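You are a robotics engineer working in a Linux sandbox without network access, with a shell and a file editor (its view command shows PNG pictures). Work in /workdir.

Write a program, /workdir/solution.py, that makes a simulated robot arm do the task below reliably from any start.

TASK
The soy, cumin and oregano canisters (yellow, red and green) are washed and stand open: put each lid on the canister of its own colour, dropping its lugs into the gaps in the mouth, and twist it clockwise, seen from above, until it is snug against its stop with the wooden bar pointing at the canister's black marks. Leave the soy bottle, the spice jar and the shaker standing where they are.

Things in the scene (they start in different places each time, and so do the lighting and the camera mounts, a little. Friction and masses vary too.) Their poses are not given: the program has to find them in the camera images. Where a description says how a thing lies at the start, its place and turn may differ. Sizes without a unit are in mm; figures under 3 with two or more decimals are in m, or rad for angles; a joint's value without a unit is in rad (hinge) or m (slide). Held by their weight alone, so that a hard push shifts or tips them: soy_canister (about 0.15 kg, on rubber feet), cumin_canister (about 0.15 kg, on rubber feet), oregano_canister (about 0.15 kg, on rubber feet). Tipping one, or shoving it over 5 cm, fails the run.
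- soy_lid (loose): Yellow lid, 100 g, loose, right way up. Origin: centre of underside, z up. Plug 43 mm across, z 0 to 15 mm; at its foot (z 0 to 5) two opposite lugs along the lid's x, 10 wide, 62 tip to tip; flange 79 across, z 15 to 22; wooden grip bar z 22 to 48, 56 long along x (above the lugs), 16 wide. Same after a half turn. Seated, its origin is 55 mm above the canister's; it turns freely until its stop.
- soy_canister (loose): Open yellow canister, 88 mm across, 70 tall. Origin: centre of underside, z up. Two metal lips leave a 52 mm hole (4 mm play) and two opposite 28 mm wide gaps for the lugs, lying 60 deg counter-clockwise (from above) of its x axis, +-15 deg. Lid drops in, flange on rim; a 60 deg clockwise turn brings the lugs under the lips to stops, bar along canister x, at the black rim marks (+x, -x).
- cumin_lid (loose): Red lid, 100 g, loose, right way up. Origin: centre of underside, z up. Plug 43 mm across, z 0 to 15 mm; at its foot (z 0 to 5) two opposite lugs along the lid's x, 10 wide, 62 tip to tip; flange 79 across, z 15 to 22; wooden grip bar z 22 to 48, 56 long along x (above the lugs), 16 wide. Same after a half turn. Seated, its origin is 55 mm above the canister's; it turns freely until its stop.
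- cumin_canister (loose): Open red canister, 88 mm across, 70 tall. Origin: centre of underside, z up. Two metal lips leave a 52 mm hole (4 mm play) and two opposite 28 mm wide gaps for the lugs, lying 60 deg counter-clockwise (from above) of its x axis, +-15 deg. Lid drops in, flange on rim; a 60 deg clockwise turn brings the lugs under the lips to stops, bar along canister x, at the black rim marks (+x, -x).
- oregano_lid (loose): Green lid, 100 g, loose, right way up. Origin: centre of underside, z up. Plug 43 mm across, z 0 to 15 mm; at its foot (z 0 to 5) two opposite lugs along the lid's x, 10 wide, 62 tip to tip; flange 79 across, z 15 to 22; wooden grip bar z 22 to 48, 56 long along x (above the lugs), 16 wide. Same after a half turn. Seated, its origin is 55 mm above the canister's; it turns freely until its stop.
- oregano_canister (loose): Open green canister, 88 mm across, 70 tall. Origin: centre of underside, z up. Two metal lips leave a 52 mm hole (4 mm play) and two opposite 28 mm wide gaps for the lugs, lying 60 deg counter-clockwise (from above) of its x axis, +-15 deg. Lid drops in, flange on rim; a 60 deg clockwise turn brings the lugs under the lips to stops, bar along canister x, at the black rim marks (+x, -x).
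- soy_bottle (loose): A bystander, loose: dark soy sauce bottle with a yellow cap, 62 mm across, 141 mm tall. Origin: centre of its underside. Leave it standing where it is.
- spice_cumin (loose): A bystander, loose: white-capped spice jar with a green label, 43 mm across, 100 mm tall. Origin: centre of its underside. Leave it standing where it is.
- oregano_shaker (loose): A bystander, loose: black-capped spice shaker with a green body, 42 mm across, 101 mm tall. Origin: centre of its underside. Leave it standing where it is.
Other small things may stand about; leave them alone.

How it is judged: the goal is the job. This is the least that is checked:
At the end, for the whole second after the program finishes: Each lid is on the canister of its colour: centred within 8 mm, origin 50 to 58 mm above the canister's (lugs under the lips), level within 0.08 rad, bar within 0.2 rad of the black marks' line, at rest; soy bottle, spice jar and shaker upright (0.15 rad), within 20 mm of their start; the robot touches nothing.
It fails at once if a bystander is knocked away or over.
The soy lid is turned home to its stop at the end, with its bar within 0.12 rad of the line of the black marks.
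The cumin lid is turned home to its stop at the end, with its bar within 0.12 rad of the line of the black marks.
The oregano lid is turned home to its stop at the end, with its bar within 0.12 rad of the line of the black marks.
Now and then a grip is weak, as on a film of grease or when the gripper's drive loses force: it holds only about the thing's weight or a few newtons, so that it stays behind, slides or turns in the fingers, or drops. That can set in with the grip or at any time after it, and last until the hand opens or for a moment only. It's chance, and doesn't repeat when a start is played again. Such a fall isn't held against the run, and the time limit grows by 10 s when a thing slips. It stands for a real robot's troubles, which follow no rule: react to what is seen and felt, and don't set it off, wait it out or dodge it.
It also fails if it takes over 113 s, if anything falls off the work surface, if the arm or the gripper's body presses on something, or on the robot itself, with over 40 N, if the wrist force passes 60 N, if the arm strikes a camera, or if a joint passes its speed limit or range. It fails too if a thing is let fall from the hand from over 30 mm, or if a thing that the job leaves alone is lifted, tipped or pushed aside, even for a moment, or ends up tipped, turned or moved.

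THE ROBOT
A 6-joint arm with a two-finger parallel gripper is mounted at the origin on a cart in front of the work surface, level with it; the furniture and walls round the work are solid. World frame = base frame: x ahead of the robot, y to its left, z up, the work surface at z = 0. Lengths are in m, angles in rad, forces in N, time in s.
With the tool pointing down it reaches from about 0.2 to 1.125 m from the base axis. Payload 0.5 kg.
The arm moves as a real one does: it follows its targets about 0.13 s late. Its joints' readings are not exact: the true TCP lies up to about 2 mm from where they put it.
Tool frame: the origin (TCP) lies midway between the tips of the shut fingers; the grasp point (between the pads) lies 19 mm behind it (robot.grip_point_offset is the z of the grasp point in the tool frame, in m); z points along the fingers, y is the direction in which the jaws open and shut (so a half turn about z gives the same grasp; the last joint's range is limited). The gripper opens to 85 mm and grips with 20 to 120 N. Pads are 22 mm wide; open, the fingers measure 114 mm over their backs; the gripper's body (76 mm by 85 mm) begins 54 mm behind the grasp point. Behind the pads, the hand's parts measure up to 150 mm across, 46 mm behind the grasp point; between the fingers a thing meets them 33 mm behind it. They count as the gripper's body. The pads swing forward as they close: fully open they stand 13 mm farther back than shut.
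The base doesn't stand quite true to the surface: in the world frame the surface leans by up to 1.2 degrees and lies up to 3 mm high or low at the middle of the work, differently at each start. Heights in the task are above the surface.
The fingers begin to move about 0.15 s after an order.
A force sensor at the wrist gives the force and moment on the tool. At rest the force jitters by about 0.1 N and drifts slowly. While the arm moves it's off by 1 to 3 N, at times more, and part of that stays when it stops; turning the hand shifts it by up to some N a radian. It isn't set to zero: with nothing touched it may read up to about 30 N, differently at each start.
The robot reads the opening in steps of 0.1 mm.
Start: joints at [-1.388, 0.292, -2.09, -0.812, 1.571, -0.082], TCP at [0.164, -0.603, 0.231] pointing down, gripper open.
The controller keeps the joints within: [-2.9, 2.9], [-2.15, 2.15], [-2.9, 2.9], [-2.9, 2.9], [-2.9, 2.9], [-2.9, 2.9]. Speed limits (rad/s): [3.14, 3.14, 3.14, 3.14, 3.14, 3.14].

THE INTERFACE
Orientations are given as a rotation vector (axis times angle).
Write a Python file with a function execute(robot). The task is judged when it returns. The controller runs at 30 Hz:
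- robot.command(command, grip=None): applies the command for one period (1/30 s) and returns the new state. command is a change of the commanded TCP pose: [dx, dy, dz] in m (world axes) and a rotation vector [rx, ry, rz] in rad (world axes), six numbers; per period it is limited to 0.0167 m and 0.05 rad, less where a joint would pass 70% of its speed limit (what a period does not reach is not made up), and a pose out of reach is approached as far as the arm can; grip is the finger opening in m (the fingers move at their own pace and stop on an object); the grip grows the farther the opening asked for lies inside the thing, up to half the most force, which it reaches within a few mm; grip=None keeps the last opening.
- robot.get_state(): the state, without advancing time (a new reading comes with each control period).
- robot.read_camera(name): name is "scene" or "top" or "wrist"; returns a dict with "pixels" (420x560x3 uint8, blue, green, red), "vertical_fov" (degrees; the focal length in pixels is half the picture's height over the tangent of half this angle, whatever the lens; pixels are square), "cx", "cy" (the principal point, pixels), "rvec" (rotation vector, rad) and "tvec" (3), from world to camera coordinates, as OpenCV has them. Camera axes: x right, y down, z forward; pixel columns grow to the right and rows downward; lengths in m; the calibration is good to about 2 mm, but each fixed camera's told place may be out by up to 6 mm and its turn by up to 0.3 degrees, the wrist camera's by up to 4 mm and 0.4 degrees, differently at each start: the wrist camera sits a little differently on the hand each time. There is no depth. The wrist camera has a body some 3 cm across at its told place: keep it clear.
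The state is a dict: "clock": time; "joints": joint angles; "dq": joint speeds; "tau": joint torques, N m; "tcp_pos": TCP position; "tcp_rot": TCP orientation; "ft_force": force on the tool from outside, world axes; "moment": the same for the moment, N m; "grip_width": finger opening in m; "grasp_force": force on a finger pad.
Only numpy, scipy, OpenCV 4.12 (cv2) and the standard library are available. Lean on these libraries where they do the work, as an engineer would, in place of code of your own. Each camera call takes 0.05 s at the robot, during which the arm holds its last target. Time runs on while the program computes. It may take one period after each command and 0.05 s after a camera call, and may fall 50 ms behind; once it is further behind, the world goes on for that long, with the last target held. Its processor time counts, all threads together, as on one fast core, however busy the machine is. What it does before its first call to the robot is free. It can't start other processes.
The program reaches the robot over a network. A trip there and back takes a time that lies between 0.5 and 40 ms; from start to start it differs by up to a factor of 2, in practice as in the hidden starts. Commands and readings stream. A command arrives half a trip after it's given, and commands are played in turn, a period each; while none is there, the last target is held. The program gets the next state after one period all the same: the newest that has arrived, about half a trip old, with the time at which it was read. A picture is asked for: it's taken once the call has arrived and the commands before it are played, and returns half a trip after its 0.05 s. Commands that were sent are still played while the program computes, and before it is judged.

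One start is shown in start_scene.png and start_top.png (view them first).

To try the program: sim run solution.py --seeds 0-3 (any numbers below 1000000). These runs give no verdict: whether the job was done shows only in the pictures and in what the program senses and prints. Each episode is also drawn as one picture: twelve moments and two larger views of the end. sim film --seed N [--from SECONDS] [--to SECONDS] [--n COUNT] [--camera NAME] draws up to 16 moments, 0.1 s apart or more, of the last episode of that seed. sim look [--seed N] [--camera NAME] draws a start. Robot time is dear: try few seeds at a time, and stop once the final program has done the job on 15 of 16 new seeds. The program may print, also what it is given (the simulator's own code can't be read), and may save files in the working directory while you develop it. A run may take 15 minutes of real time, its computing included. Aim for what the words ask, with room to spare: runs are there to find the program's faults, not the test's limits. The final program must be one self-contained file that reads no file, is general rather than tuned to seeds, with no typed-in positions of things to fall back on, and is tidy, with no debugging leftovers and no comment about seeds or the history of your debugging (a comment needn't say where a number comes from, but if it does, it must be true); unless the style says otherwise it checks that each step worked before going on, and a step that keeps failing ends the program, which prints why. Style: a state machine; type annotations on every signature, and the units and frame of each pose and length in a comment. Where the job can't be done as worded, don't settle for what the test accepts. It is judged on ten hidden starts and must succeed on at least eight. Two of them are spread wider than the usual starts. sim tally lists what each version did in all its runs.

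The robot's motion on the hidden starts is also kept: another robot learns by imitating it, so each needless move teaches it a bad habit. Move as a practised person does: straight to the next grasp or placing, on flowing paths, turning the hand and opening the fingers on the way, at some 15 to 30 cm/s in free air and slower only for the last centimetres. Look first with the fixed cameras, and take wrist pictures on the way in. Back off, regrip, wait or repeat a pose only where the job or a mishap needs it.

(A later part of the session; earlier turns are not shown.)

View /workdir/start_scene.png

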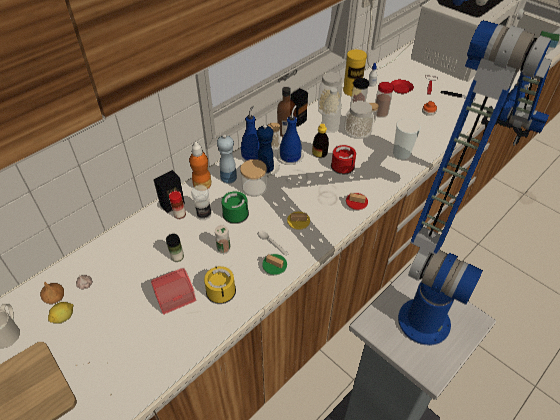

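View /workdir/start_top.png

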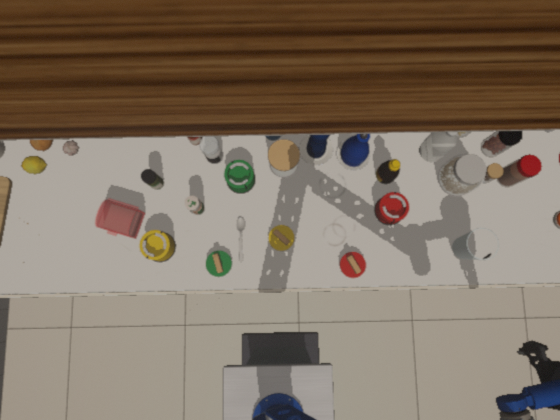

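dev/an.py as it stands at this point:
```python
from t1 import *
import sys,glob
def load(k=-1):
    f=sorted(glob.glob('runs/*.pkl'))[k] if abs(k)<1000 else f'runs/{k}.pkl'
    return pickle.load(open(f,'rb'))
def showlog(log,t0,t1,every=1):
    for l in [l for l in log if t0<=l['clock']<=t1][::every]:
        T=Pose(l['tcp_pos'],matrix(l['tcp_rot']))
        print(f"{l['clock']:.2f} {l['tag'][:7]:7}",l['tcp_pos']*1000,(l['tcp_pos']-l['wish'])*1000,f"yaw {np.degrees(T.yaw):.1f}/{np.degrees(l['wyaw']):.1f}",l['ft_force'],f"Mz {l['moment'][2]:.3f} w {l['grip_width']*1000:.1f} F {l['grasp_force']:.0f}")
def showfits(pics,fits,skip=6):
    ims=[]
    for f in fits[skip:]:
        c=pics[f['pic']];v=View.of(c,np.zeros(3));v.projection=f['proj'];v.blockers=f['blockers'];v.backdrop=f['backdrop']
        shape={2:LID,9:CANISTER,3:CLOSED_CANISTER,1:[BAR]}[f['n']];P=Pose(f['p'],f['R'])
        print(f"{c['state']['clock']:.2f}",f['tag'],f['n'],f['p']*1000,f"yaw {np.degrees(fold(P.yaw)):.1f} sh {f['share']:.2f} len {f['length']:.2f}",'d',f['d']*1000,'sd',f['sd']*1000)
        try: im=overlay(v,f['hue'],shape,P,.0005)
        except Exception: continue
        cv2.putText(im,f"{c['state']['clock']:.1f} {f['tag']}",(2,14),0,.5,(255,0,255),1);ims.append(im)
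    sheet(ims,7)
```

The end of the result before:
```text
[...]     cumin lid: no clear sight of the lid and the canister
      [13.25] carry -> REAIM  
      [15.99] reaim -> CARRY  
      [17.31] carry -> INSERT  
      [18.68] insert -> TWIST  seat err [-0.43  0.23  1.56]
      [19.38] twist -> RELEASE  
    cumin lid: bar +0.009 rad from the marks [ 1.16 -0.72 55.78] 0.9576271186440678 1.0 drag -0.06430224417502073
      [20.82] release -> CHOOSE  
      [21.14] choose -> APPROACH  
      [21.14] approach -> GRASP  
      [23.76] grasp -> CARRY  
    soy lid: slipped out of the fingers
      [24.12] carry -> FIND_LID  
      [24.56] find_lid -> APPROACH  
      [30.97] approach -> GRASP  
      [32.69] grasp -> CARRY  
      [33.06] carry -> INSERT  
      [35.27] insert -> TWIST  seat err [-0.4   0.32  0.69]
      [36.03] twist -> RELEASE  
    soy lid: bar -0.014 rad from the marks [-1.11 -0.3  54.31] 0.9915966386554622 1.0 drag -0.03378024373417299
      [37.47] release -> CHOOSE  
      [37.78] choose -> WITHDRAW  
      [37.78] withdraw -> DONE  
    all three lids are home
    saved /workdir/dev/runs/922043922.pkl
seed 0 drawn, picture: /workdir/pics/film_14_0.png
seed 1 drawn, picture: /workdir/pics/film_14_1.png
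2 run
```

```bash
cd /workdir/dev; python3 -c "
from an import *
log,pics,fits=load(-2);showfits(pics,fits);showlog(log,15.4,18.7,2);showlog(log,23,26.1,2)
import os;os.rename('o.png','o2.png')
log,pics,fits=load(-1);showfits(pics,[f for f in fits if f['tag']!='find_lid' or f['share']>.8]);showlog(log,7.2,9.2,2);showlog(log,23.6,31,4)"
```

View /workdir/dev/o2.png

View /workdir/dev/o.png

```text
3.38 approach 2 [ 412.65 -116.14   -1.26] yaw -36.3 sh 1.00 len 0.35 d [ -2.14   2.42  -1.26   7.98  -6.87 -17.03] sd [0.26 0.21 0.78 6.61 7.04 8.7 ]
6.91 carry 2 [524.87 241.94 163.43] yaw 23.5 sh 1.00 len 0.17 d [ 0.14  0.18  1.87  0.33 -0.12 -3.93] sd [ 0.25  0.24  1.02  3.94  3.98 14.56]
6.91 carry 9 [546.4  323.28   5.06] yaw -28.5 sh 0.98 len 0.58 d [ -3.35  -0.81   5.92   3.97  -0.06 -13.88] sd [0.37 0.33 0.46 5.03 5.8  5.84]
7.29 carry 2 [542.34 301.54 144.68] yaw 29.9 sh 1.00 len 0.12 d [-0.02 -0.05  0.06  0.24 -0.12 -0.05] sd [ 0.32  0.34  1.09  3.95  3.98 15.4 ]
7.29 carry 9 [546.48 322.81   5.17] yaw -28.7 sh 0.99 len 0.28 d [ 0.08 -0.48  0.11  3.02 -3.27 -1.98] sd [0.28 0.31 0.78 4.36 4.17 7.59]
10.45 release 1 [547.85 323.04  63.13] yaw -31.4 sh 1.00 len 0.13 d [-0.14 -0.4   2.96  0.7  -0.37 12.35] sd [0.73 0.42 2.37 7.82 7.92 9.37]
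10.45 release 3 [547.14 324.11   5.02] yaw -31.2 sh 0.97 len 0.17 d [-0.85  0.67 -0.15  6.51 -1.79 14.64] sd [ 0.32  0.36  0.9   6.2   6.28 11.24]
11.80 approach 2 [417.79 145.83   1.86] yaw 9.0 sh 1.00 len 0.34 d [-1.78 -1.22 -0.33  8.12 -1.22 -8.8 ] sd [0.33 0.22 0.83 5.87 7.57 8.73]
15.12 carry 2 [ 572.96 -121.3   162.55] yaw 28.0 sh 1.00 len 0.14 d [  0.29   0.54   1.24   0.28  -0.14 -12.37] sd [ 0.35  0.24  1.08  3.93  3.97 16.33]
15.12 carry 9 [ 614.58 -198.66   -0.25] yaw -28.0 sh 1.00 len 0.41 d [-0.7  -0.8   0.67  9.14 -5.1  -9.54] sd [0.34 0.45 0.72 5.44 5.72 9.12]
15.51 carry 2 [ 603.59 -177.38  141.69] yaw 30.9 sh 1.00 len 0.12 d [-0.23 -0.07  0.38  0.13 -0.23 -4.39] sd [ 0.37  0.26  1.02  3.94  3.97 15.51]
15.51 carry 9 [ 614.63 -198.7     0.15] yaw -28.2 sh 1.00 len 0.16 d [ 0.05 -0.04  0.4   0.29 -0.9  -2.95] sd [ 0.29  0.38  1.1   5.06  4.7  10.53]
18.66 release 1 [ 615.77 -203.47   55.96] yaw -30.4 sh 1.00 len 0.13 d [-0.36 -1.25  0.81  0.65 -0.38 24.1 ] sd [0.71 0.4  2.35 7.79 7.9  9.14]
18.66 release 3 [ 616.27 -200.47   -0.19] yaw -33.6 sh 0.97 len 0.17 d [  0.14   1.75  -0.34   5.27  -3.43 -31.46] sd [ 0.33  0.38  0.82  6.27  6.14 11.8 ]
20.02 approach 2 [530.28 -97.57  -1.24] yaw 34.5 sh 1.00 len 0.34 d [ -0.64  -0.35  -1.4    2.71  -1.42 -14.15] sd [0.28 0.2  0.79 6.4  7.08 8.78]
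20.02 approach 9 [632.78 -22.45   1.34] yaw -4.7 sh 0.99 len 0.26 d [-1.45 -0.49  0.31  3.78  2.04  7.52] sd [ 0.38  0.33  1.18  5.49  5.75 10.33]
22.37 carry 2 [562.13 -74.76 156.86] yaw 42.5 sh 1.00 len 0.17 d [-0.1  -0.07  2.31  0.34 -0.08 -1.57] sd [ 0.24  0.26  1.11  3.96  3.97 14.86]
22.37 carry 9 [632.56 -22.87   0.5 ] yaw -4.6 sh 0.98 len 0.48 d [-0.22 -0.43 -0.84  0.12  1.2   2.17] sd [0.38 0.36 0.51 5.35 5.64 6.21]
22.79 carry 2 [616.59 -33.62 142.07] yaw 52.2 sh 1.00 len 0.11 d [-0.11 -0.04  0.23  0.28  0.01 -2.43] sd [ 0.3   0.35  1.21  3.97  3.96 15.68]
22.79 carry 9 [632.31 -22.66   0.54] yaw -4.8 sh 0.99 len 0.29 d [-0.25  0.22  0.04  6.77 -0.67 -3.55] sd [0.35 0.29 0.77 4.22 5.09 7.77]
26.11 release 1 [633.97 -21.8   59.2 ] yaw -3.9 sh 1.00 len 0.12 d [-1.18  1.64  3.66  0.03 -0.19 74.18] sd [ 0.74  0.39  1.96  7.72  7.97 11.16]
26.11 release 3 [632.37 -21.82   1.87] yaw -6.5 sh 0.97 len 0.18 d [-2.77  1.62  1.33  6.13 -2.47 29.16] sd [ 0.32  0.38  0.69  6.12  6.28 11.53]
15.43 carry   [ 598.18 -175.51  171.28] [-7.12 14.53 14.24] yaw 31.6/32.3 [ 2.83  3.59 -7.92] Mz -0.016 w 14.8 F 60
15.54 carry   [ 604.42 -188.12  157.41] [-3.13  6.33  9.1 ] yaw 32.1/32.5 [ 1.31  2.13 -9.64] Mz -0.022 w 14.8 F 60
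15.61 carry   [ 606.28 -191.9   151.37] [-2.89  5.42 11.48] yaw 32.3/32.6 [ 2.34  3.32 -8.45] Mz -0.029 w 14.8 F 60
15.68 carry   [ 608.34 -194.78  145.52] [-1.91  4.33 13.45] yaw 32.5/32.7 [ 2.56  3.45 -8.79] Mz -0.013 w 14.8 F 60
15.74 carry   [ 610.   -196.93  138.88] [-0.93  3.26 13.89] yaw 32.6/32.8 [ 2.81  3.55 -7.94] Mz -0.030 w 14.8 F 60
15.81 carry   [ 611.24 -198.54  131.79] [-0.09  2.24 13.03] yaw 32.7/32.8 [ 1.26  3.69 -8.52] Mz -0.026 w 14.8 F 60
15.88 carry   [ 612.54 -199.89  125.23] [ 1.01  1.16 11.83] yaw 32.7/32.8 [ 1.76  3.76 -9.15] Mz -0.009 w 14.8 F 60
15.94 carry   [ 613.79 -200.98  119.63] [ 2.21  0.14 10.67] yaw 32.8/32.8 [ 1.56  4.07 -9.28] Mz -0.033 w 14.8 F 60
16.01 carry   [ 614.44 -201.65  114.87] [ 2.86 -0.51  9.45] yaw 32.8/32.8 [ 1.21  3.62 -7.8 ] Mz -0.042 w 14.8 F 60
16.07 insert  [ 613.27 -201.39  110.02] [ 1.69 -0.26  7.4 ] yaw 32.8/32.8 [ 2.09  3.36 -8.5 ] Mz -0.030 w 14.8 F 60
16.14 insert  [ 611.45 -200.77  105.61] [-0.13  0.36  5.66] yaw 32.8/32.8 [ 1.59  3.74 -9.13] Mz -0.014 w 14.8 F 60
16.21 insert  [ 610.21 -200.33  102.08] [-1.37  0.8   4.8 ] yaw 32.8/32.8 [ 1.36  3.04 -9.21] Mz -0.036 w 14.8 F 60
16.27 insert  [ 609.94 -200.29   99.33] [-1.64  0.85  3.66] yaw 32.8/32.8 [ 1.4   3.34 -8.83] Mz -0.025 w 14.8 F 60
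16.34 insert  [ 610.1  -200.43   97.16] [-1.48  0.7   2.98] yaw 32.8/32.8 [ 1.38  3.19 -8.49] Mz -0.007 w 14.8 F 60
16.41 insert  [ 610.15 -200.51   95.3 ] [-1.43  0.63  2.93] yaw 32.8/32.8 [ 0.8   3.25 -8.51] Mz -0.005 w 14.8 F 60
16.48 insert  [ 610.24 -200.58   93.57] [-1.34  0.55  3.49] yaw 32.8/32.8 [ 1.48  3.77 -8.72] Mz -0.036 w 14.8 F 60
16.54 insert  [ 610.41 -200.66   91.65] [-1.17  0.48  4.24] yaw 32.8/32.8 [ 1.3   3.85 -8.76] Mz -0.014 w 14.8 F 60
16.61 insert  [ 610.62 -200.75   89.3 ] [-0.96  0.38  4.56] yaw 32.8/32.8 [ 1.45  3.74 -8.77] Mz -0.046 w 14.8 F 60
16.68 insert  [ 610.83 -200.84   86.66] [-0.75  0.29  3.97] yaw 32.8/32.8 [ 1.04  4.15 -8.42] Mz -0.020 w 14.8 F 60
16.74 insert  [ 610.97 -200.91   84.11] [-0.61  0.22  2.83] yaw 32.8/32.8 [ 1.3   4.   -8.89] Mz -0.018 w 14.8 F 60
16.81 insert  [ 611.08 -200.96   82.13] [-0.5   0.18  1.83] yaw 32.8/32.8 [ 1.48  3.81 -8.87] Mz -0.014 w 14.8 F 60
16.88 insert  [ 611.24 -201.01   80.8 ] [-0.34  0.13  1.44] yaw 32.8/32.8 [ 0.8   3.75 -6.52] Mz -0.005 w 14.8 F 61
16.94 twist   [ 611.95 -201.3    80.66] [ 0.38 -0.17 -0.55] yaw 32.8/32.7 [ 0.    3.55 -2.88] Mz 0.028 w 14.8 F 61
17.01 twist   [ 612.14 -201.37   80.7 ] [ 0.6  -0.29 -0.51] yaw 32.8/31.9 [-0.13  3.81 -3.78] Mz 0.019 w 14.8 F 61
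17.07 twist   [ 612.21 -201.43   80.74] [ 0.73 -0.43 -0.48] yaw 32.4/30.4 [ 0.42  3.48 -4.59] Mz 0.011 w 14.8 F 61
17.14 twist   [ 612.28 -201.47   80.76] [ 0.88 -0.58 -0.46] yaw 31.3/28.3 [ 0.28  4.11 -5.24] Mz 0.015 w 14.8 F 61
17.21 twist   [ 612.27 -201.48   80.76] [ 0.97 -0.75 -0.46] yaw 29.7/25.6 [-0.14  3.38 -5.89] Mz 0.027 w 14.8 F 61
17.27 twist   [ 612.26 -201.49   80.76] [ 1.07 -0.94 -0.45] yaw 27.5/22.5 [ 0.09  3.05 -5.24] Mz 0.028 w 14.8 F 61
17.34 twist   [ 612.26 -201.5    80.76] [ 1.17 -1.16 -0.45] yaw 24.8/18.9 [-0.44  2.91 -5.91] Mz 0.017 w 14.8 F 61
17.41 twist   [ 612.26 -201.49   80.75] [ 1.28 -1.41 -0.46] yaw 21.6/15.0 [-0.42  3.18 -6.26] Mz 0.005 w 14.8 F 61
17.48 twist   [ 612.25 -201.46   80.75] [ 1.35 -1.64 -0.46] yaw 18.0/10.9 [ 0.1   4.39 -6.23] Mz 0.029 w 14.8 F 61
17.54 twist   [ 612.23 -201.45   80.73] [ 1.41 -1.92 -0.48] yaw 14.1/6.6 [-0.96  5.1  -6.22] Mz 0.056 w 14.8 F 61
17.61 twist   [ 612.22 -201.45   80.73] [ 1.45 -2.21 -0.49] yaw 10.0/2.2 [-0.88  5.37 -5.48] Mz 0.062 w 14.8 F 61
17.68 twist   [ 612.23 -201.45   80.73] [ 1.49 -2.51 -0.49] yaw 5.7/-2.2 [-1.53  5.34 -5.68] Mz 0.033 w 14.8 F 61
17.74 twist   [ 612.26 -201.46   80.74] [ 1.53 -2.81 -0.47] yaw 1.3/-6.6 [-0.99  4.08 -6.08] Mz 0.061 w 14.8 F 61
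17.81 twist   [ 612.22 -201.46   80.73] [ 1.47 -3.1  -0.49] yaw -3.1/-10.8 [-0.97  4.05 -4.74] Mz 0.051 w 14.8 F 61
17.88 twist   [ 612.21 -201.42   80.71] [ 1.43 -3.33 -0.5 ] yaw -7.4/-14.8 [-0.44  5.39 -5.63] Mz 0.054 w 14.8 F 61
17.94 twist   [ 612.22 -201.4    80.72] [ 1.39 -3.56 -0.5 ] yaw -11.5/-18.6 [-0.51  6.01 -4.43] Mz 0.071 w 14.8 F 61
18.01 twist   [ 612.22 -201.4    80.72] [ 1.34 -3.79 -0.5 ] yaw -15.5/-21.9 [-0.86  5.84 -5.7 ] Mz 0.064 w 14.8 F 61
18.07 twist   [ 612.22 -201.41   80.72] [ 1.28 -3.98 -0.5 ] yaw -19.1/-24.9 [-0.35  6.26 -5.11] Mz 0.062 w 14.8 F 61
18.14 twist   [ 612.23 -201.4    80.72] [ 1.23 -4.13 -0.49] yaw -22.4/-27.3 [-1.44  5.17 -5.28] Mz 0.058 w 14.8 F 61
18.21 twist   [ 612.26 -201.39   80.73] [ 1.21 -4.24 -0.48] yaw -25.2/-29.1 [-0.07  5.23 -6.56] Mz 0.081 w 14.8 F 61
18.27 twist   [ 612.33 -201.45   80.78] [ 1.25 -4.36 -0.44] yaw -27.4/-30.2 [ 1.6   4.43 -6.17] Mz 0.063 w 14.8 F 61
18.34 twist   [ 612.34 -201.45   80.79] [ 1.25 -4.39 -0.43] yaw -29.1/-30.6 [ 1.52  4.24 -5.84] Mz 0.061 w 14.8 F 61
18.41 release [ 612.31 -201.51   80.79] [ 1.22 -4.45 -0.43] yaw -30.1/-30.6 [ 1.34  4.43 -5.64] Mz 0.075 w 14.8 F 61
18.48 release [ 612.3  -201.56   80.79] [ 1.21 -4.5  -0.42] yaw -30.6/-30.6 [ 1.53  4.17 -5.71] Mz 0.081 w 14.8 F 61
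18.54 release [ 612.33 -201.22   80.74] [ 1.24 -4.16 -0.47] yaw -30.8/-30.6 [ 1.35  4.21 -6.78] Mz 0.039 w 20.7 F 0
18.61 release [ 612.53 -200.53   80.71] [ 1.44 -3.47 -0.5 ] yaw -30.8/-30.6 [ 1.4   4.57 -7.59] Mz 0.032 w 30.6 F 0
23.02 carry   [628.98 -26.28 138.79] [-2.25 -2.36 13.51] yaw 55.0/55.4 [ 0.34  3.57 -8.65] Mz -0.025 w 15.5 F 22
23.09 carry   [630.71 -25.48 131.84] [-0.97 -1.96 12.92] yaw 55.2/55.4 [ 0.77  3.33 -8.38] Mz -0.022 w 15.5 F 22
23.16 carry   [632.42 -24.84 125.25] [ 0.5  -1.55 11.76] yaw 55.3/55.4 [ 0.79  4.12 -8.78] Mz -0.034 w 15.5 F 22
23.23 carry   [634.   -24.4  119.54] [ 1.98 -1.2  10.53] yaw 55.4/55.4 [ 0.6   3.93 -8.33] Mz -0.026 w 15.5 F 22
23.29 carry   [634.42 -24.05 114.4 ] [ 2.37 -0.86  8.96] yaw 55.4/55.4 [ 1.81  3.66 -8.06] Mz -0.033 w 15.5 F 22
23.36 insert  [632.98 -23.64 109.35] [ 0.93 -0.46  6.69] yaw 55.4/55.4 [ 1.68  3.75 -8.71] Mz -0.022 w 15.5 F 22
23.43 insert  [631.18 -23.3  105.06] [-0.87 -0.12  5.08] yaw 55.5/55.4 [ 1.28  3.74 -8.26] Mz -0.040 w 15.5 F 22
23.49 insert  [630.19 -23.11 101.81] [-1.86  0.08  4.18] yaw 55.5/55.4 [ 1.24  4.29 -8.5 ] Mz -0.039 w 15.5 F 22
23.56 insert  [630.18 -23.06  99.4 ] [-1.87  0.13  2.98] yaw 55.5/55.4 [ 2.12  3.45 -8.63] Mz -0.035 w 15.5 F 22
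23.62 insert  [630.29 -23.04  97.54] [-1.76  0.15  2.51] yaw 55.5/55.4 [ 1.83  3.13 -8.68] Mz -0.021 w 15.5 F 22
23.69 insert  [630.32 -23.01  95.98] [-1.73  0.17  2.47] yaw 55.5/55.4 [ 0.22  2.88 -8.12] Mz -0.023 w 15.5 F 22
23.76 insert  [630.39 -23.    94.49] [-1.66  0.19  2.58] yaw 55.5/55.4 [ 1.34  3.5  -8.21] Mz -0.034 w 15.5 F 22
23.82 insert  [630.48 -22.99  92.85] [-1.57  0.19  3.62] yaw 55.5/55.4 [ 2.19  3.33 -8.16] Mz -0.033 w 15.5 F 22
23.89 insert  [630.67 -23.    90.8 ] [-1.39  0.19  4.23] yaw 55.5/55.4 [ 1.47  3.3  -8.46] Mz -0.044 w 15.5 F 22
23.96 insert  [630.87 -23.02  88.28] [-1.18  0.16  4.24] yaw 55.4/55.4 [ 2.18  3.43 -8.71] Mz -0.015 w 15.5 F 22
24.02 insert  [631.05 -23.05  85.58] [-1.    0.14  3.36] yaw 55.4/55.4 [ 1.26  3.92 -9.08] Mz -0.045 w 15.5 F 22
24.09 insert  [631.4  -23.09  83.29] [-0.65  0.09  2.32] yaw 55.4/55.4 [ 1.38  3.37 -9.13] Mz -0.027 w 15.5 F 22
24.16 insert  [632.55 -23.21  82.29] [ 0.5  -0.03  2.25] yaw 55.4/55.4 [ 0.93  3.81 -5.18] Mz -0.019 w 15.6 F 22
24.23 insert  [633.54 -23.33  81.78] [ 1.49 -0.15  2.67] yaw 55.4/55.4 [ 1.41  3.38 -5.01] Mz -0.032 w 15.6 F 22
24.29 insert  [633.96 -23.37  81.07] [ 1.91 -0.19  2.9 ] yaw 55.4/55.4 [ 1.21  3.4  -5.4 ] Mz -0.015 w 15.6 F 22
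24.36 insert  [634.1  -23.39  80.21] [ 2.05 -0.21  2.97] yaw 55.4/55.4 [ 0.72  3.49 -5.11] Mz -0.019 w 15.6 F 22
24.43 twist   [634.55 -23.44  80.08] [ 2.51 -0.26 -0.62] yaw 55.4/55.0 [-0.13  3.39 -1.82] Mz -0.010 w 15.6 F 22
24.49 twist   [634.7  -23.52  80.14] [ 2.67 -0.35 -0.56] yaw 55.2/53.9 [ 0.08  3.11 -3.39] Mz 0.028 w 15.6 F 21
24.56 twist   [634.75 -23.67  80.17] [ 2.73 -0.5  -0.54] yaw 54.4/52.1 [ 0.5   3.26 -2.87] Mz 0.001 w 15.6 F 21
24.62 twist   [634.74 -23.74  80.14] [ 2.74 -0.58 -0.57] yaw 53.1/49.7 [ 0.73  2.99 -2.36] Mz 0.007 w 15.6 F 21
24.69 twist   [634.76 -23.76  80.15] [ 2.78 -0.62 -0.56] yaw 51.2/46.7 [-0.31  3.28 -2.75] Mz 0.012 w 15.6 F 21
24.76 twist   [634.76 -23.79  80.15] [ 2.81 -0.67 -0.56] yaw 48.8/43.4 [-0.59  2.62 -3.12] Mz 0.018 w 15.6 F 21
24.82 twist   [634.76 -23.79  80.16] [ 2.85 -0.7  -0.55] yaw 45.8/39.6 [-0.03  2.89 -3.38] Mz 0.041 w 15.6 F 21
24.89 twist   [634.74 -23.78  80.16] [ 2.86 -0.72 -0.55] yaw 42.4/35.6 [-0.61  3.3  -2.15] Mz 0.032 w 15.6 F 22
24.96 twist   [634.75 -23.78  80.16] [ 2.89 -0.75 -0.55] yaw 38.7/31.4 [-0.47  3.55 -1.75] Mz 0.029 w 15.6 F 22
25.02 twist   [634.77 -23.78  80.18] [ 2.94 -0.78 -0.53] yaw 34.7/27.0 [-0.    2.59 -2.31] Mz 0.046 w 15.6 F 22
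25.09 twist   [634.79 -23.78  80.19] [ 2.98 -0.82 -0.52] yaw 30.5/22.6 [ 0.33  3.69 -2.18] Mz 0.049 w 15.6 F 22
25.16 twist   [634.81 -23.78  80.2 ] [ 3.02 -0.86 -0.51] yaw 26.2/18.2 [-0.26  2.35 -1.05] Mz 0.038 w 15.6 F 22
25.23 twist   [634.81 -23.77  80.2 ] [ 3.04 -0.89 -0.51] yaw 21.8/13.9 [ 0.79  2.12 -1.04] Mz 0.053 w 15.6 F 22
25.29 twist   [634.82 -23.76  80.21] [ 3.06 -0.93 -0.5 ] yaw 17.5/9.8 [ 0.14  3.39 -1.02] Mz 0.053 w 15.6 F 22
25.36 twist   [634.82 -23.76  80.21] [ 3.08 -0.96 -0.49] yaw 13.2/5.9 [-0.78  3.52 -0.64] Mz 0.063 w 15.6 F 22
25.43 twist   [634.82 -23.69  80.21] [ 3.08 -0.92 -0.5 ] yaw 9.2/2.3 [-0.47  3.78 -1.73] Mz 0.046 w 15.6 F 22
25.49 twist   [634.83 -23.4   80.21] [ 3.1  -0.67 -0.49] yaw 5.4/-0.8 [ 0.71  4.4  -0.68] Mz 0.069 w 15.6 F 22
25.56 twist   [634.84 -23.22  80.21] [ 3.12 -0.52 -0.49] yaw 2.0/-3.5 [ 0.21  4.16 -1.59] Mz 0.055 w 15.6 F 22
25.62 twist   [634.85 -23.16  80.22] [ 3.13 -0.47 -0.49] yaw -1.0/-5.6 [-0.29  3.6  -1.02] Mz 0.049 w 15.6 F 22
25.69 twist   [634.85 -23.08  80.22] [ 3.12 -0.42 -0.49] yaw -3.5/-7.1 [-0.97  4.01 -0.81] Mz 0.058 w 15.6 F 22
25.76 twist   [634.85 -23.03  80.22] [ 3.13 -0.37 -0.49] yaw -5.5/-7.9 [ 0.03  4.56 -0.24] Mz 0.068 w 15.6 F 21
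25.82 release [634.84 -22.92  80.21] [ 3.12 -0.26 -0.5 ] yaw -6.8/-8.0 [-0.37  4.44 -0.99] Mz 0.096 w 15.6 F 22
25.89 release [634.85 -22.85  80.21] [ 3.13 -0.19 -0.49] yaw -7.5/-8.0 [-0.19  4.82 -1.23] Mz 0.093 w 15.6 F 22
25.96 release [634.76 -23.    80.1 ] [ 3.03 -0.34 -0.6 ] yaw -7.8/-8.0 [ 1.87  3.84 -6.02] Mz 0.004 w 17.0 F 0
26.02 release [634.41 -23.34  79.86] [ 2.68 -0.68 -0.85] yaw -7.9/-8.0 [ 0.67  4.99 -7.68] Mz 0.007 w 26.6 F 0
3.30 approach 2 [ 534.67 -320.95   -1.52] yaw 3.0 sh 1.00 len 0.36 d [  3.79  -7.29  -1.52   6.16  -0.62 -35.67] sd [0.26 0.18 0.74 5.69 7.36 9.01]
7.03 carry 2 [634.44  95.1  160.54] yaw 40.1 sh 1.00 len 0.17 d [-0.05  0.11  1.48 -0.05 -0.08  0.42] sd [ 0.26  0.26  1.2   3.96  3.96 13.59]
7.03 carry 9 [658.27 180.14  -3.34] yaw -13.8 sh 0.99 len 0.56 d [ 2.91 -3.29 -2.57 -0.29  0.67 22.11] sd [0.51 0.52 0.52 7.55 7.59 6.54]
7.41 carry 2 [651.57 157.38 136.73] yaw 44.8 sh 0.99 len 0.12 d [ 0.19  0.07  0.18  0.01 -0.11  3.71] sd [ 0.3   0.34  1.34  3.97  3.96 14.47]
7.41 carry 9 [657.83 179.47  -3.34] yaw -13.7 sh 0.99 len 0.31 d [-0.44 -0.66 -0.   -3.03  3.57  1.58] sd [0.39 0.44 0.74 6.55 5.82 7.75]
10.70 release 1 [661.26 179.85  55.5 ] yaw -16.9 sh 1.00 len 0.13 d [ 0.96  0.26  3.84 -0.22  0.34  4.58] sd [0.68 0.38 1.91 7.74 7.94 9.23]
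10.70 release 3 [658.75 180.37  -2.2 ] yaw -16.2 sh 0.94 len 0.18 d [-1.55  0.77  1.14 -0.32  2.95 16.32] sd [ 0.43  0.45  0.6   6.95  6.84 14.76]
11.95 approach 2 [523.82 286.81  -2.16] yaw -12.6 sh 1.00 len 0.34 d [-1.83  0.26  0.98 -0.46 -2.31 26.59] sd [0.32 0.21 0.81 5.31 7.52 8.15]
15.60 carry 2 [ 521.9  -112.56  165.46] yaw 54.2 sh 1.00 len 0.16 d [ 0.46  0.66  2.21  0.03 -0.19  4.95] sd [ 0.27  0.27  1.34  3.97  3.95 13.79]
15.99 carry 2 [ 521.47 -178.57  139.66] yaw 61.0 sh 1.00 len 0.14 d [-0.02  0.05 -0.53  0.24 -0.02 -0.62] sd [ 0.25  0.3   1.07  3.97  3.94 13.42]
17.31 reaim 2 [ 485.26 -263.35  158.58] yaw 62.2 sh 1.00 len 0.17 d [-0.02  0.    0.17  0.24  0.02 -0.94] sd [ 0.23  0.27  1.07  3.97  3.94 13.36]
17.31 reaim 9 [ 521.82 -203.63   -0.49] yaw 2.1 sh 0.98 len 0.55 d [ 1.34 -1.59  1.24  0.33  0.54 -1.73] sd [0.51 0.51 0.48 7.82 7.87 6.48]
17.60 carry 2 [ 487.01 -267.64  160.88] yaw 62.1 sh 1.00 len 0.17 d [-0.01 -0.02 -0.1   0.22 -0.02  0.17] sd [ 0.23  0.27  1.06  3.97  3.94 13.37]
17.60 carry 9 [ 521.78 -203.6    -0.47] yaw 2.1 sh 0.99 len 0.56 d [-0.04  0.03  0.02  0.28  0.38  0.09] sd [0.5  0.5  0.44 7.66 7.76 5.66]
18.15 carry 2 [ 521.44 -213.93  147.09] yaw 62.3 sh 1.00 len 0.12 d [ 0.02 -0.02  0.06  0.19 -0.03  0.68] sd [ 0.26  0.37  1.09  3.97  3.94 13.83]
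18.15 carry 9 [ 521.32 -203.71   -0.51] yaw 2.1 sh 0.97 len 0.21 d [-0.45 -0.11 -0.04  1.13  2.61 -0.95] sd [0.48 0.37 0.9  5.57 6.93 7.92]
21.14 release 1 [ 522.07 -203.84   56.24] yaw -1.1 sh 1.00 len 0.13 d [ 0.92 -0.43  1.75 -0.22  0.21  3.06] sd [0.67 0.39 1.92 7.72 7.96 9.06]
21.14 release 3 [ 520.73 -203.1     0.46] yaw -1.6 sh 0.96 len 0.17 d [-0.42  0.31  0.97 -0.33  3.56 -5.58] sd [ 0.42  0.43  0.87  6.79  6.71 13.95]
22.82 approach 2 [508.54 -54.96  -0.63] yaw 86.5 sh 1.00 len 0.38 d [  2.3   -2.32   1.3    0.52   7.7  -13.86] sd [0.19 0.23 0.67 7.09 5.1  8.76]
30.71 find_lid 2 [506.35 -54.72  -0.81] yaw 86.8 sh 1.00 len 0.38 d [ -0.51  -1.06   1.56  -1.64   4.72 119.31] sd [ 0.22  0.28  0.87 10.58  7.11  9.38]
30.71 find_lid 2 [506.3  -54.77  -0.83] yaw 86.8 sh 1.00 len 0.38 d [ -0.56  -1.11   1.54  -3.96   6.5  119.37] sd [ 0.24  0.34  0.87 14.77  8.1   9.43]
31.76 approach 2 [506.   -54.89  -0.64] yaw 86.8 sh 1.00 len 0.35 d [-0.34 -0.17  0.17  1.59  2.18 -0.04] sd [0.17 0.29 0.67 9.93 5.26 7.38]
34.34 carry 2 [594.79   2.83 163.59] yaw 85.8 sh 1.00 len 0.17 d [-0.1  -0.06  1.51  0.29  0.05 -0.37] sd [ 0.22  0.28  1.1   3.99  3.93 13.21]
34.34 carry 9 [667.84  51.45  -2.43] yaw 25.8 sh 0.98 len 0.57 d [ 1.66 -0.29 -0.05  1.5  10.14  7.26] sd [0.39 0.38 0.56 6.12 5.38 6.56]
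34.73 carry 2 [647.38  39.31 137.01] yaw 85.5 sh 1.00 len 0.11 d [-0.07 -0.12  0.13  0.22 -0.   -2.77] sd [ 0.25  0.38  1.12  3.99  3.93 14.09]
34.73 carry 9 [667.31  51.59  -2.14] yaw 25.6 sh 1.00 len 0.27 d [-0.53  0.14  0.29  1.82  1.64 -1.87] sd [0.33 0.31 0.85 4.75 4.72 7.94]
37.78 release 1 [665.92  51.16  52.33] yaw 22.9 sh 1.00 len 0.13 d [-0.32 -0.56 -0.53  0.39  0.06 10.85] sd [0.66 0.5  2.02 7.74 7.93 9.32]
37.78 release 3 [666.6   51.92  -1.98] yaw 23.7 sh 0.99 len 0.18 d [ 0.37  0.2   0.16  0.64  3.91 24.71] sd [ 0.38  0.39  0.92  6.26  6.21 12.4 ]
7.22 carry   [644.89 138.06 179.58] [ -6.26 -18.75   9.72] yaw 43.1/44.5 [-0.22 -4.3  -4.3 ] Mz -0.067 w 14.7 F 61
7.29 carry   [648.33 148.31 173.03] [ -5.47 -15.78  11.85] yaw 43.8/45.2 [ 0.52 -4.78 -3.11] Mz -0.062 w 14.7 F 61
7.36 carry   [651.76 157.51 165.15] [ -4.05 -12.03  13.07] yaw 44.6/45.7 [-1.15 -3.1  -1.99] Mz -0.045 w 14.7 F 61
7.47 carry   [654.83 167.88 151.32] [-2.18 -5.64  7.98] yaw 45.4/46.0 [ 0.57 -3.08 -2.12] Mz -0.059 w 14.7 F 61
7.54 carry   [655.95 171.05 145.63] [-1.64 -5.22 10.41] yaw 45.7/46.0 [-0.29 -3.16 -2.61] Mz -0.057 w 14.7 F 61
7.61 carry   [657.   173.55 139.93] [-0.87 -4.36 12.2 ] yaw 45.8/46.1 [ 0.3  -3.15 -3.61] Mz -0.048 w 14.7 F 61
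7.67 carry   [658.02 175.57 133.86] [ 0.04 -3.27 12.84] yaw 46.0/46.1 [ 0.85 -4.39 -2.91] Mz -0.053 w 14.7 F 61
7.74 carry   [659.22 177.18 127.81] [ 1.21 -2.14 12.65] yaw 46.1/46.0 [ 0.27 -3.99 -1.42] Mz -0.056 w 14.7 F 61
7.81 carry   [660.5  178.38 122.17] [ 2.47 -1.17 11.95] yaw 46.1/46.0 [ 0.09 -2.74 -2.13] Mz -0.057 w 14.7 F 61
7.88 carry   [660.89 178.96 116.72] [ 2.83 -0.69 10.49] yaw 46.1/46.0 [ 0.97 -2.79 -3.09] Mz -0.064 w 14.7 F 61
7.94 carry   [659.38 179.05 110.98] [ 1.31 -0.62  7.89] yaw 46.1/46.0 [ 1.24 -3.63 -1.94] Mz -0.064 w 14.7 F 61
8.01 insert  [657.41 178.94 105.91] [-0.65 -0.74  5.5 ] yaw 46.1/46.0 [ 0.02 -2.78 -2.64] Mz -0.057 w 14.7 F 61
8.07 insert  [656.24 178.9  102.15] [-1.82 -0.77  4.41] yaw 46.0/46.0 [-0.5  -2.58 -2.72] Mz -0.063 w 14.7 F 61
8.14 insert  [656.17 179.04  99.56] [-1.89 -0.64  2.76] yaw 46.0/46.0 [ 0.7  -2.99 -2.66] Mz -0.045 w 14.7 F 61
8.21 insert  [656.19 179.14  97.69] [-1.87 -0.54  2.02] yaw 46.0/46.0 [ 0.6 -2.6 -3.5] Mz -0.046 w 14.7 F 61
8.28 insert  [656.13 179.2   96.3 ] [-1.94 -0.47  1.74] yaw 46.0/46.0 [ 0.02 -3.12 -2.84] Mz -0.054 w 14.7 F 61
8.34 insert  [656.06 179.24  95.08] [-2.01 -0.43  1.53] yaw 46.0/46.0 [ 0.6  -3.68 -2.96] Mz -0.061 w 14.7 F 61
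8.41 insert  [655.95 179.26  93.85] [-2.12 -0.41  1.17] yaw 46.0/46.0 [ 0.77 -3.26 -2.66] Mz -0.054 w 14.7 F 61
8.47 insert  [655.92 179.27  92.61] [-2.15 -0.4   2.6 ] yaw 46.0/46.0 [ 0.19 -3.16 -3.42] Mz -0.043 w 14.7 F 61
8.54 insert  [656.99 179.49  91.46] [-1.07 -0.18  4.12] yaw 46.0/46.0 [ 0.1  -2.88 -3.15] Mz -0.057 w 14.7 F 61
8.61 insert  [658.41 179.77  89.88] [0.35 0.09 5.2 ] yaw 46.0/46.0 [ 0.44 -2.56 -3.1 ] Mz -0.040 w 14.7 F 61
8.68 insert  [659.3  179.94  87.61] [1.23 0.27 5.24] yaw 46.0/46.0 [ 0.32 -3.4  -3.31] Mz -0.051 w 14.7 F 61
8.74 insert  [659.66 180.01  85.06] [1.59 0.33 4.26] yaw 46.0/46.0 [ 0.67 -3.49 -3.47] Mz -0.051 w 14.7 F 61
8.81 insert  [660.12 180.1   83.1 ] [2.05 0.42 3.39] yaw 46.0/46.0 [ 0.77 -3.2  -3.03] Mz -0.061 w 14.7 F 61
8.88 insert  [660.52 180.17  81.82] [2.45 0.5  3.04] yaw 46.0/46.0 [ 0.25 -3.36 -2.67] Mz -0.059 w 14.7 F 61
8.94 insert  [660.98 180.31  81.6 ] [2.92 0.64 3.75] yaw 46.0/46.0 [-4.3  -3.96  4.88] Mz 0.027 w 14.7 F 62
9.01 twist   [661.21 180.34  81.59] [ 3.14  0.67 -0.51] yaw 46.0/45.6 [-3.79 -4.18  4.55] Mz 0.022 w 14.7 F 62
9.07 twist   [661.22 180.33  81.59] [ 3.15  0.66 -0.51] yaw 45.8/44.5 [-3.24 -4.51  4.15] Mz 0.030 w 14.7 F 62
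9.14 twist   [661.25 180.3   81.59] [ 3.17  0.64 -0.5 ] yaw 45.1/42.7 [-2.59 -4.55  4.15] Mz 0.023 w 14.7 F 62
23.62 approac [507.9  -54.79  36.94] [-0.64  0.16  5.39] yaw 86.5/86.5 [ 0.04 -3.96 -1.99] Mz -0.028 w 42.0 F 0
23.76 approac [507.33 -54.56  29.98] [-1.21  0.4   1.6 ] yaw 86.5/86.5 [ 0.34 -3.34 -1.94] Mz -0.038 w 42.0 F 0
23.89 grasp   [506.95 -54.41  27.8 ] [-1.59  0.54 -0.57] yaw 86.5/86.5 [ 0.48 -3.41 -1.86] Mz -0.033 w 42.0 F 0
24.02 grasp   [507.   -54.39  27.75] [-1.54  0.57 -0.62] yaw 86.5/86.5 [ 0.49 -3.19 -1.92] Mz -0.028 w 26.2 F 0
24.16 carry   [507.26 -54.42  28.01] [-1.27  0.53 -1.05] yaw 86.5/86.5 [-1.34 -3.07  3.3 ] Mz -0.026 w 14.7 F 61
24.29 carry   [507.22 -54.42  27.98] [-1.32  0.54 -9.91] yaw 86.5/86.5 [ 2.41 -3.59  0.65] Mz -0.016 w 14.7 F 61
24.43 carry   [504.71 -53.89  35.54] [ -3.83   1.07 -23.64] yaw 86.5/86.5 [ 0.54 -4.   -3.72] Mz -0.033 w 15.9 F 6
24.56 carry   [507.71 -54.52  61.39] [ -0.83   0.44 -30.98] yaw 86.5/86.5 [-0.97 -3.03 -2.69] Mz -0.023 w 8.6 F 0
24.69 find_li [511.31 -55.27  89.94] [ 2.78 -0.31 -2.43] yaw 86.6/86.5 [ 0.57 -2.61 -0.88] Mz -0.010 w 0.0 F 0
24.82 find_li [511.31 -55.27  96.44] [ 2.77 -0.32  4.07] yaw 86.6/86.5 [ 0.07 -3.06 -1.9 ] Mz -0.037 w 15.8 F 0
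24.96 find_li [511.58 -55.33  97.53] [ 3.04 -0.38  5.16] yaw 86.6/86.5 [ 0.52 -3.29 -2.22] Mz -0.016 w 35.8 F 0
25.09 find_li [512.27 -55.48  98.6 ] [ 3.73 -0.52  6.23] yaw 86.6/86.5 [ 0.76 -3.24 -1.71] Mz -0.034 w 42.0 F 0
25.69 find_li [513.11 -55.57 100.26] [ 4.57 -0.62  7.47] yaw 86.6/86.5 [ 0.41 -2.97 -1.91] Mz -0.016 w 42.0 F 0
25.82 find_li [513.11 -55.59 100.33] [ 4.57 -0.64 -1.53] yaw 86.6/86.5 [ 0.64 -2.82 -2.22] Mz -0.025 w 42.0 F 0
25.96 find_li [511.77 -55.99 107.01] [  3.24  -0.98 -16.11] yaw 86.5/86.5 [ 0.89 -3.56 -1.87] Mz -0.010 w 42.0 F 0
26.09 find_li [505.65 -54.88 125.8 ] [ -2.85   0.59 -24.08] yaw 86.5/86.5 [ 1.91 -3.01 -2.63] Mz -0.022 w 42.0 F 0
26.23 find_li [505.12 -54.99 151.81] [ -3.29   1.46 -21.23] yaw 86.5/86.5 [ 1.4  -3.36 -2.09] Mz -0.021 w 42.0 F 0
26.36 find_li [508.32 -56.66 175.85] [  0.05   1.42 -16.65] yaw 86.5/86.5 [ 0.28 -3.43 -2.17] Mz -0.024 w 42.0 F 0
26.49 find_li [508.39 -58.44 193.91] [  0.32   2.14 -14.27] yaw 86.5/86.5 [ 0.04 -2.83 -2.89] Mz -0.019 w 42.0 F 0
26.62 find_li [507.65 -61.09 208.22] [  0.     4.32 -10.99] yaw 86.5/86.5 [-0.16 -3.19 -2.6 ] Mz -0.038 w 42.0 F 0
26.76 find_li [508.37 -67.09 218.17] [ 1.43  6.7  -1.83] yaw 86.6/86.5 [ 0.18 -3.33 -0.97] Mz -0.020 w 42.0 F 0
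26.89 find_li [507.88 -74.8  219.5 ] [ 1.35  3.93 -0.5 ] yaw 86.5/86.5 [-0.46 -2.87 -1.59] Mz -0.011 w 42.0 F 0
27.50 find_li [507.09 -80.12 219.51] [ 2.19 -0.28 -0.49] yaw 86.5/86.5 [ 0.21 -3.27 -2.01] Mz -0.029 w 42.0 F 0
27.63 find_li [505.45 -80.21 219.71] [12.75 -0.37 -0.29] yaw 86.5/86.5 [ 1.51 -3.56 -2.27] Mz -0.016 w 42.0 F 0
27.77 find_li [489.19 -79.76 219.08] [20.93  0.08 -0.92] yaw 86.6/86.5 [ 0.44 -3.39 -2.32] Mz -0.034 w 42.0 F 0
27.90 find_li [461.82 -79.6  219.42] [26.24  0.24 -0.58] yaw 86.6/86.5 [ 0.67 -3.54 -2.16] Mz -0.018 w 42.0 F 0
28.03 find_li [431.   -79.72 220.09] [25.13  0.11  0.09] yaw 86.5/86.5 [ 0.58 -2.19 -1.98] Mz -0.033 w 42.0 F 0
28.17 find_li [402.93 -79.82 220.31] [23.12  0.02  0.31] yaw 86.5/86.5 [ 0.02 -2.24 -2.1 ] Mz -0.015 w 42.0 F 0
28.30 find_li [378.93 -80.1  220.73] [21.5  -0.26  0.73] yaw 86.5/86.5 [ 0.58 -3.82 -2.57] Mz -0.016 w 42.0 F 0
28.43 find_li [357.1  -80.04 220.51] [18.4  -0.2   0.51] yaw 86.5/86.5 [ 0.13 -4.09 -2.46] Mz -0.019 w 42.0 F 0
28.57 find_li [338.09 -79.78 219.96] [14.45  0.06 -0.04] yaw 86.5/86.5 [-0.17 -3.89 -1.86] Mz -0.028 w 42.0 F 0
28.70 find_li [322.97 -79.65 219.7 ] [10.72  0.19 -0.3 ] yaw 86.5/86.5 [-0.22 -3.63 -2.48] Mz -0.026 w 42.0 F 0
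28.83 find_li [312.17 -79.74 219.83] [ 7.65  0.1  -0.17] yaw 86.5/86.5 [ 0.26 -2.74 -1.89] Mz -0.015 w 42.0 F 0
28.97 find_li [305.01 -79.8  219.89] [ 4.52  0.04 -0.11] yaw 86.5/86.5 [ 0.24 -3.35 -2.01] Mz -0.028 w 42.0 F 0
29.23 find_li [300.87 -79.79 219.85] [-2.58 -0.04 -0.15] yaw 86.5/86.5 [ 0.41 -2.67 -1.92] Mz -0.037 w 42.0 F 0
29.36 find_li [302.07 -79.18 218.76] [-16.67   0.19  -1.24] yaw 86.3/86.5 [-0.5  -2.98 -2.21] Mz -0.016 w 42.0 F 0
29.49 find_li [321.23 -79.67 220.12] [-25.06  -1.     0.12] yaw 86.2/86.5 [-0.92 -3.29 -1.95] Mz -0.021 w 42.0 F 0
29.62 find_li [351.44 -79.55 220.97] [-26.46  -1.68   0.97] yaw 86.2/86.5 [ 1.29 -3.59 -1.58] Mz -0.010 w 42.0 F 0
29.76 find_li [381.78 -78.41 220.3 ] [-24.07  -1.24   0.3 ] yaw 86.3/86.5 [-0.33 -3.   -1.66] Mz -0.020 w 42.0 F 0
29.89 find_li [408.11 -77.3  219.78] [-22.01  -0.74  -0.22] yaw 86.3/86.5 [ 1.55 -2.81 -1.91] Mz -0.035 w 42.0 F 0
30.02 find_li [431.55 -76.71 220.07] [-19.18  -0.67   0.07] yaw 86.3/86.5 [ 0.88 -3.49 -1.89] Mz -0.020 w 42.0 F 0
30.16 find_li [453.17 -76.12 220.64] [-14.48  -0.5    0.64] yaw 86.3/86.5 [-0.55 -3.48 -1.8 ] Mz -0.016 w 42.0 F 0
30.29 find_li [469.97 -75.12 220.09] [-10.94   0.16   0.09] yaw 86.4/86.5 [ 0.37 -3.14 -0.9 ] Mz -0.007 w 42.0 F 0
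30.43 find_li [481.52 -74.41 219.24] [-8.97  0.63 -0.76] yaw 86.5/86.5 [ 1.67 -3.   -2.28] Mz -0.012 w 42.0 F 0
30.56 find_li [490.32 -74.52 219.53] [-6.09  0.37 -0.47] yaw 86.5/86.5 [ 0.59 -3.05 -1.73] Mz -0.024 w 42.0 F 0
31.00 approac [497.68 -74.74 219.97] [-0.94 -0.37 -0.03] yaw 86.5/86.5 [ 0.38 -3.15 -1.79] Mz -0.033 w 42.0 F 0
```

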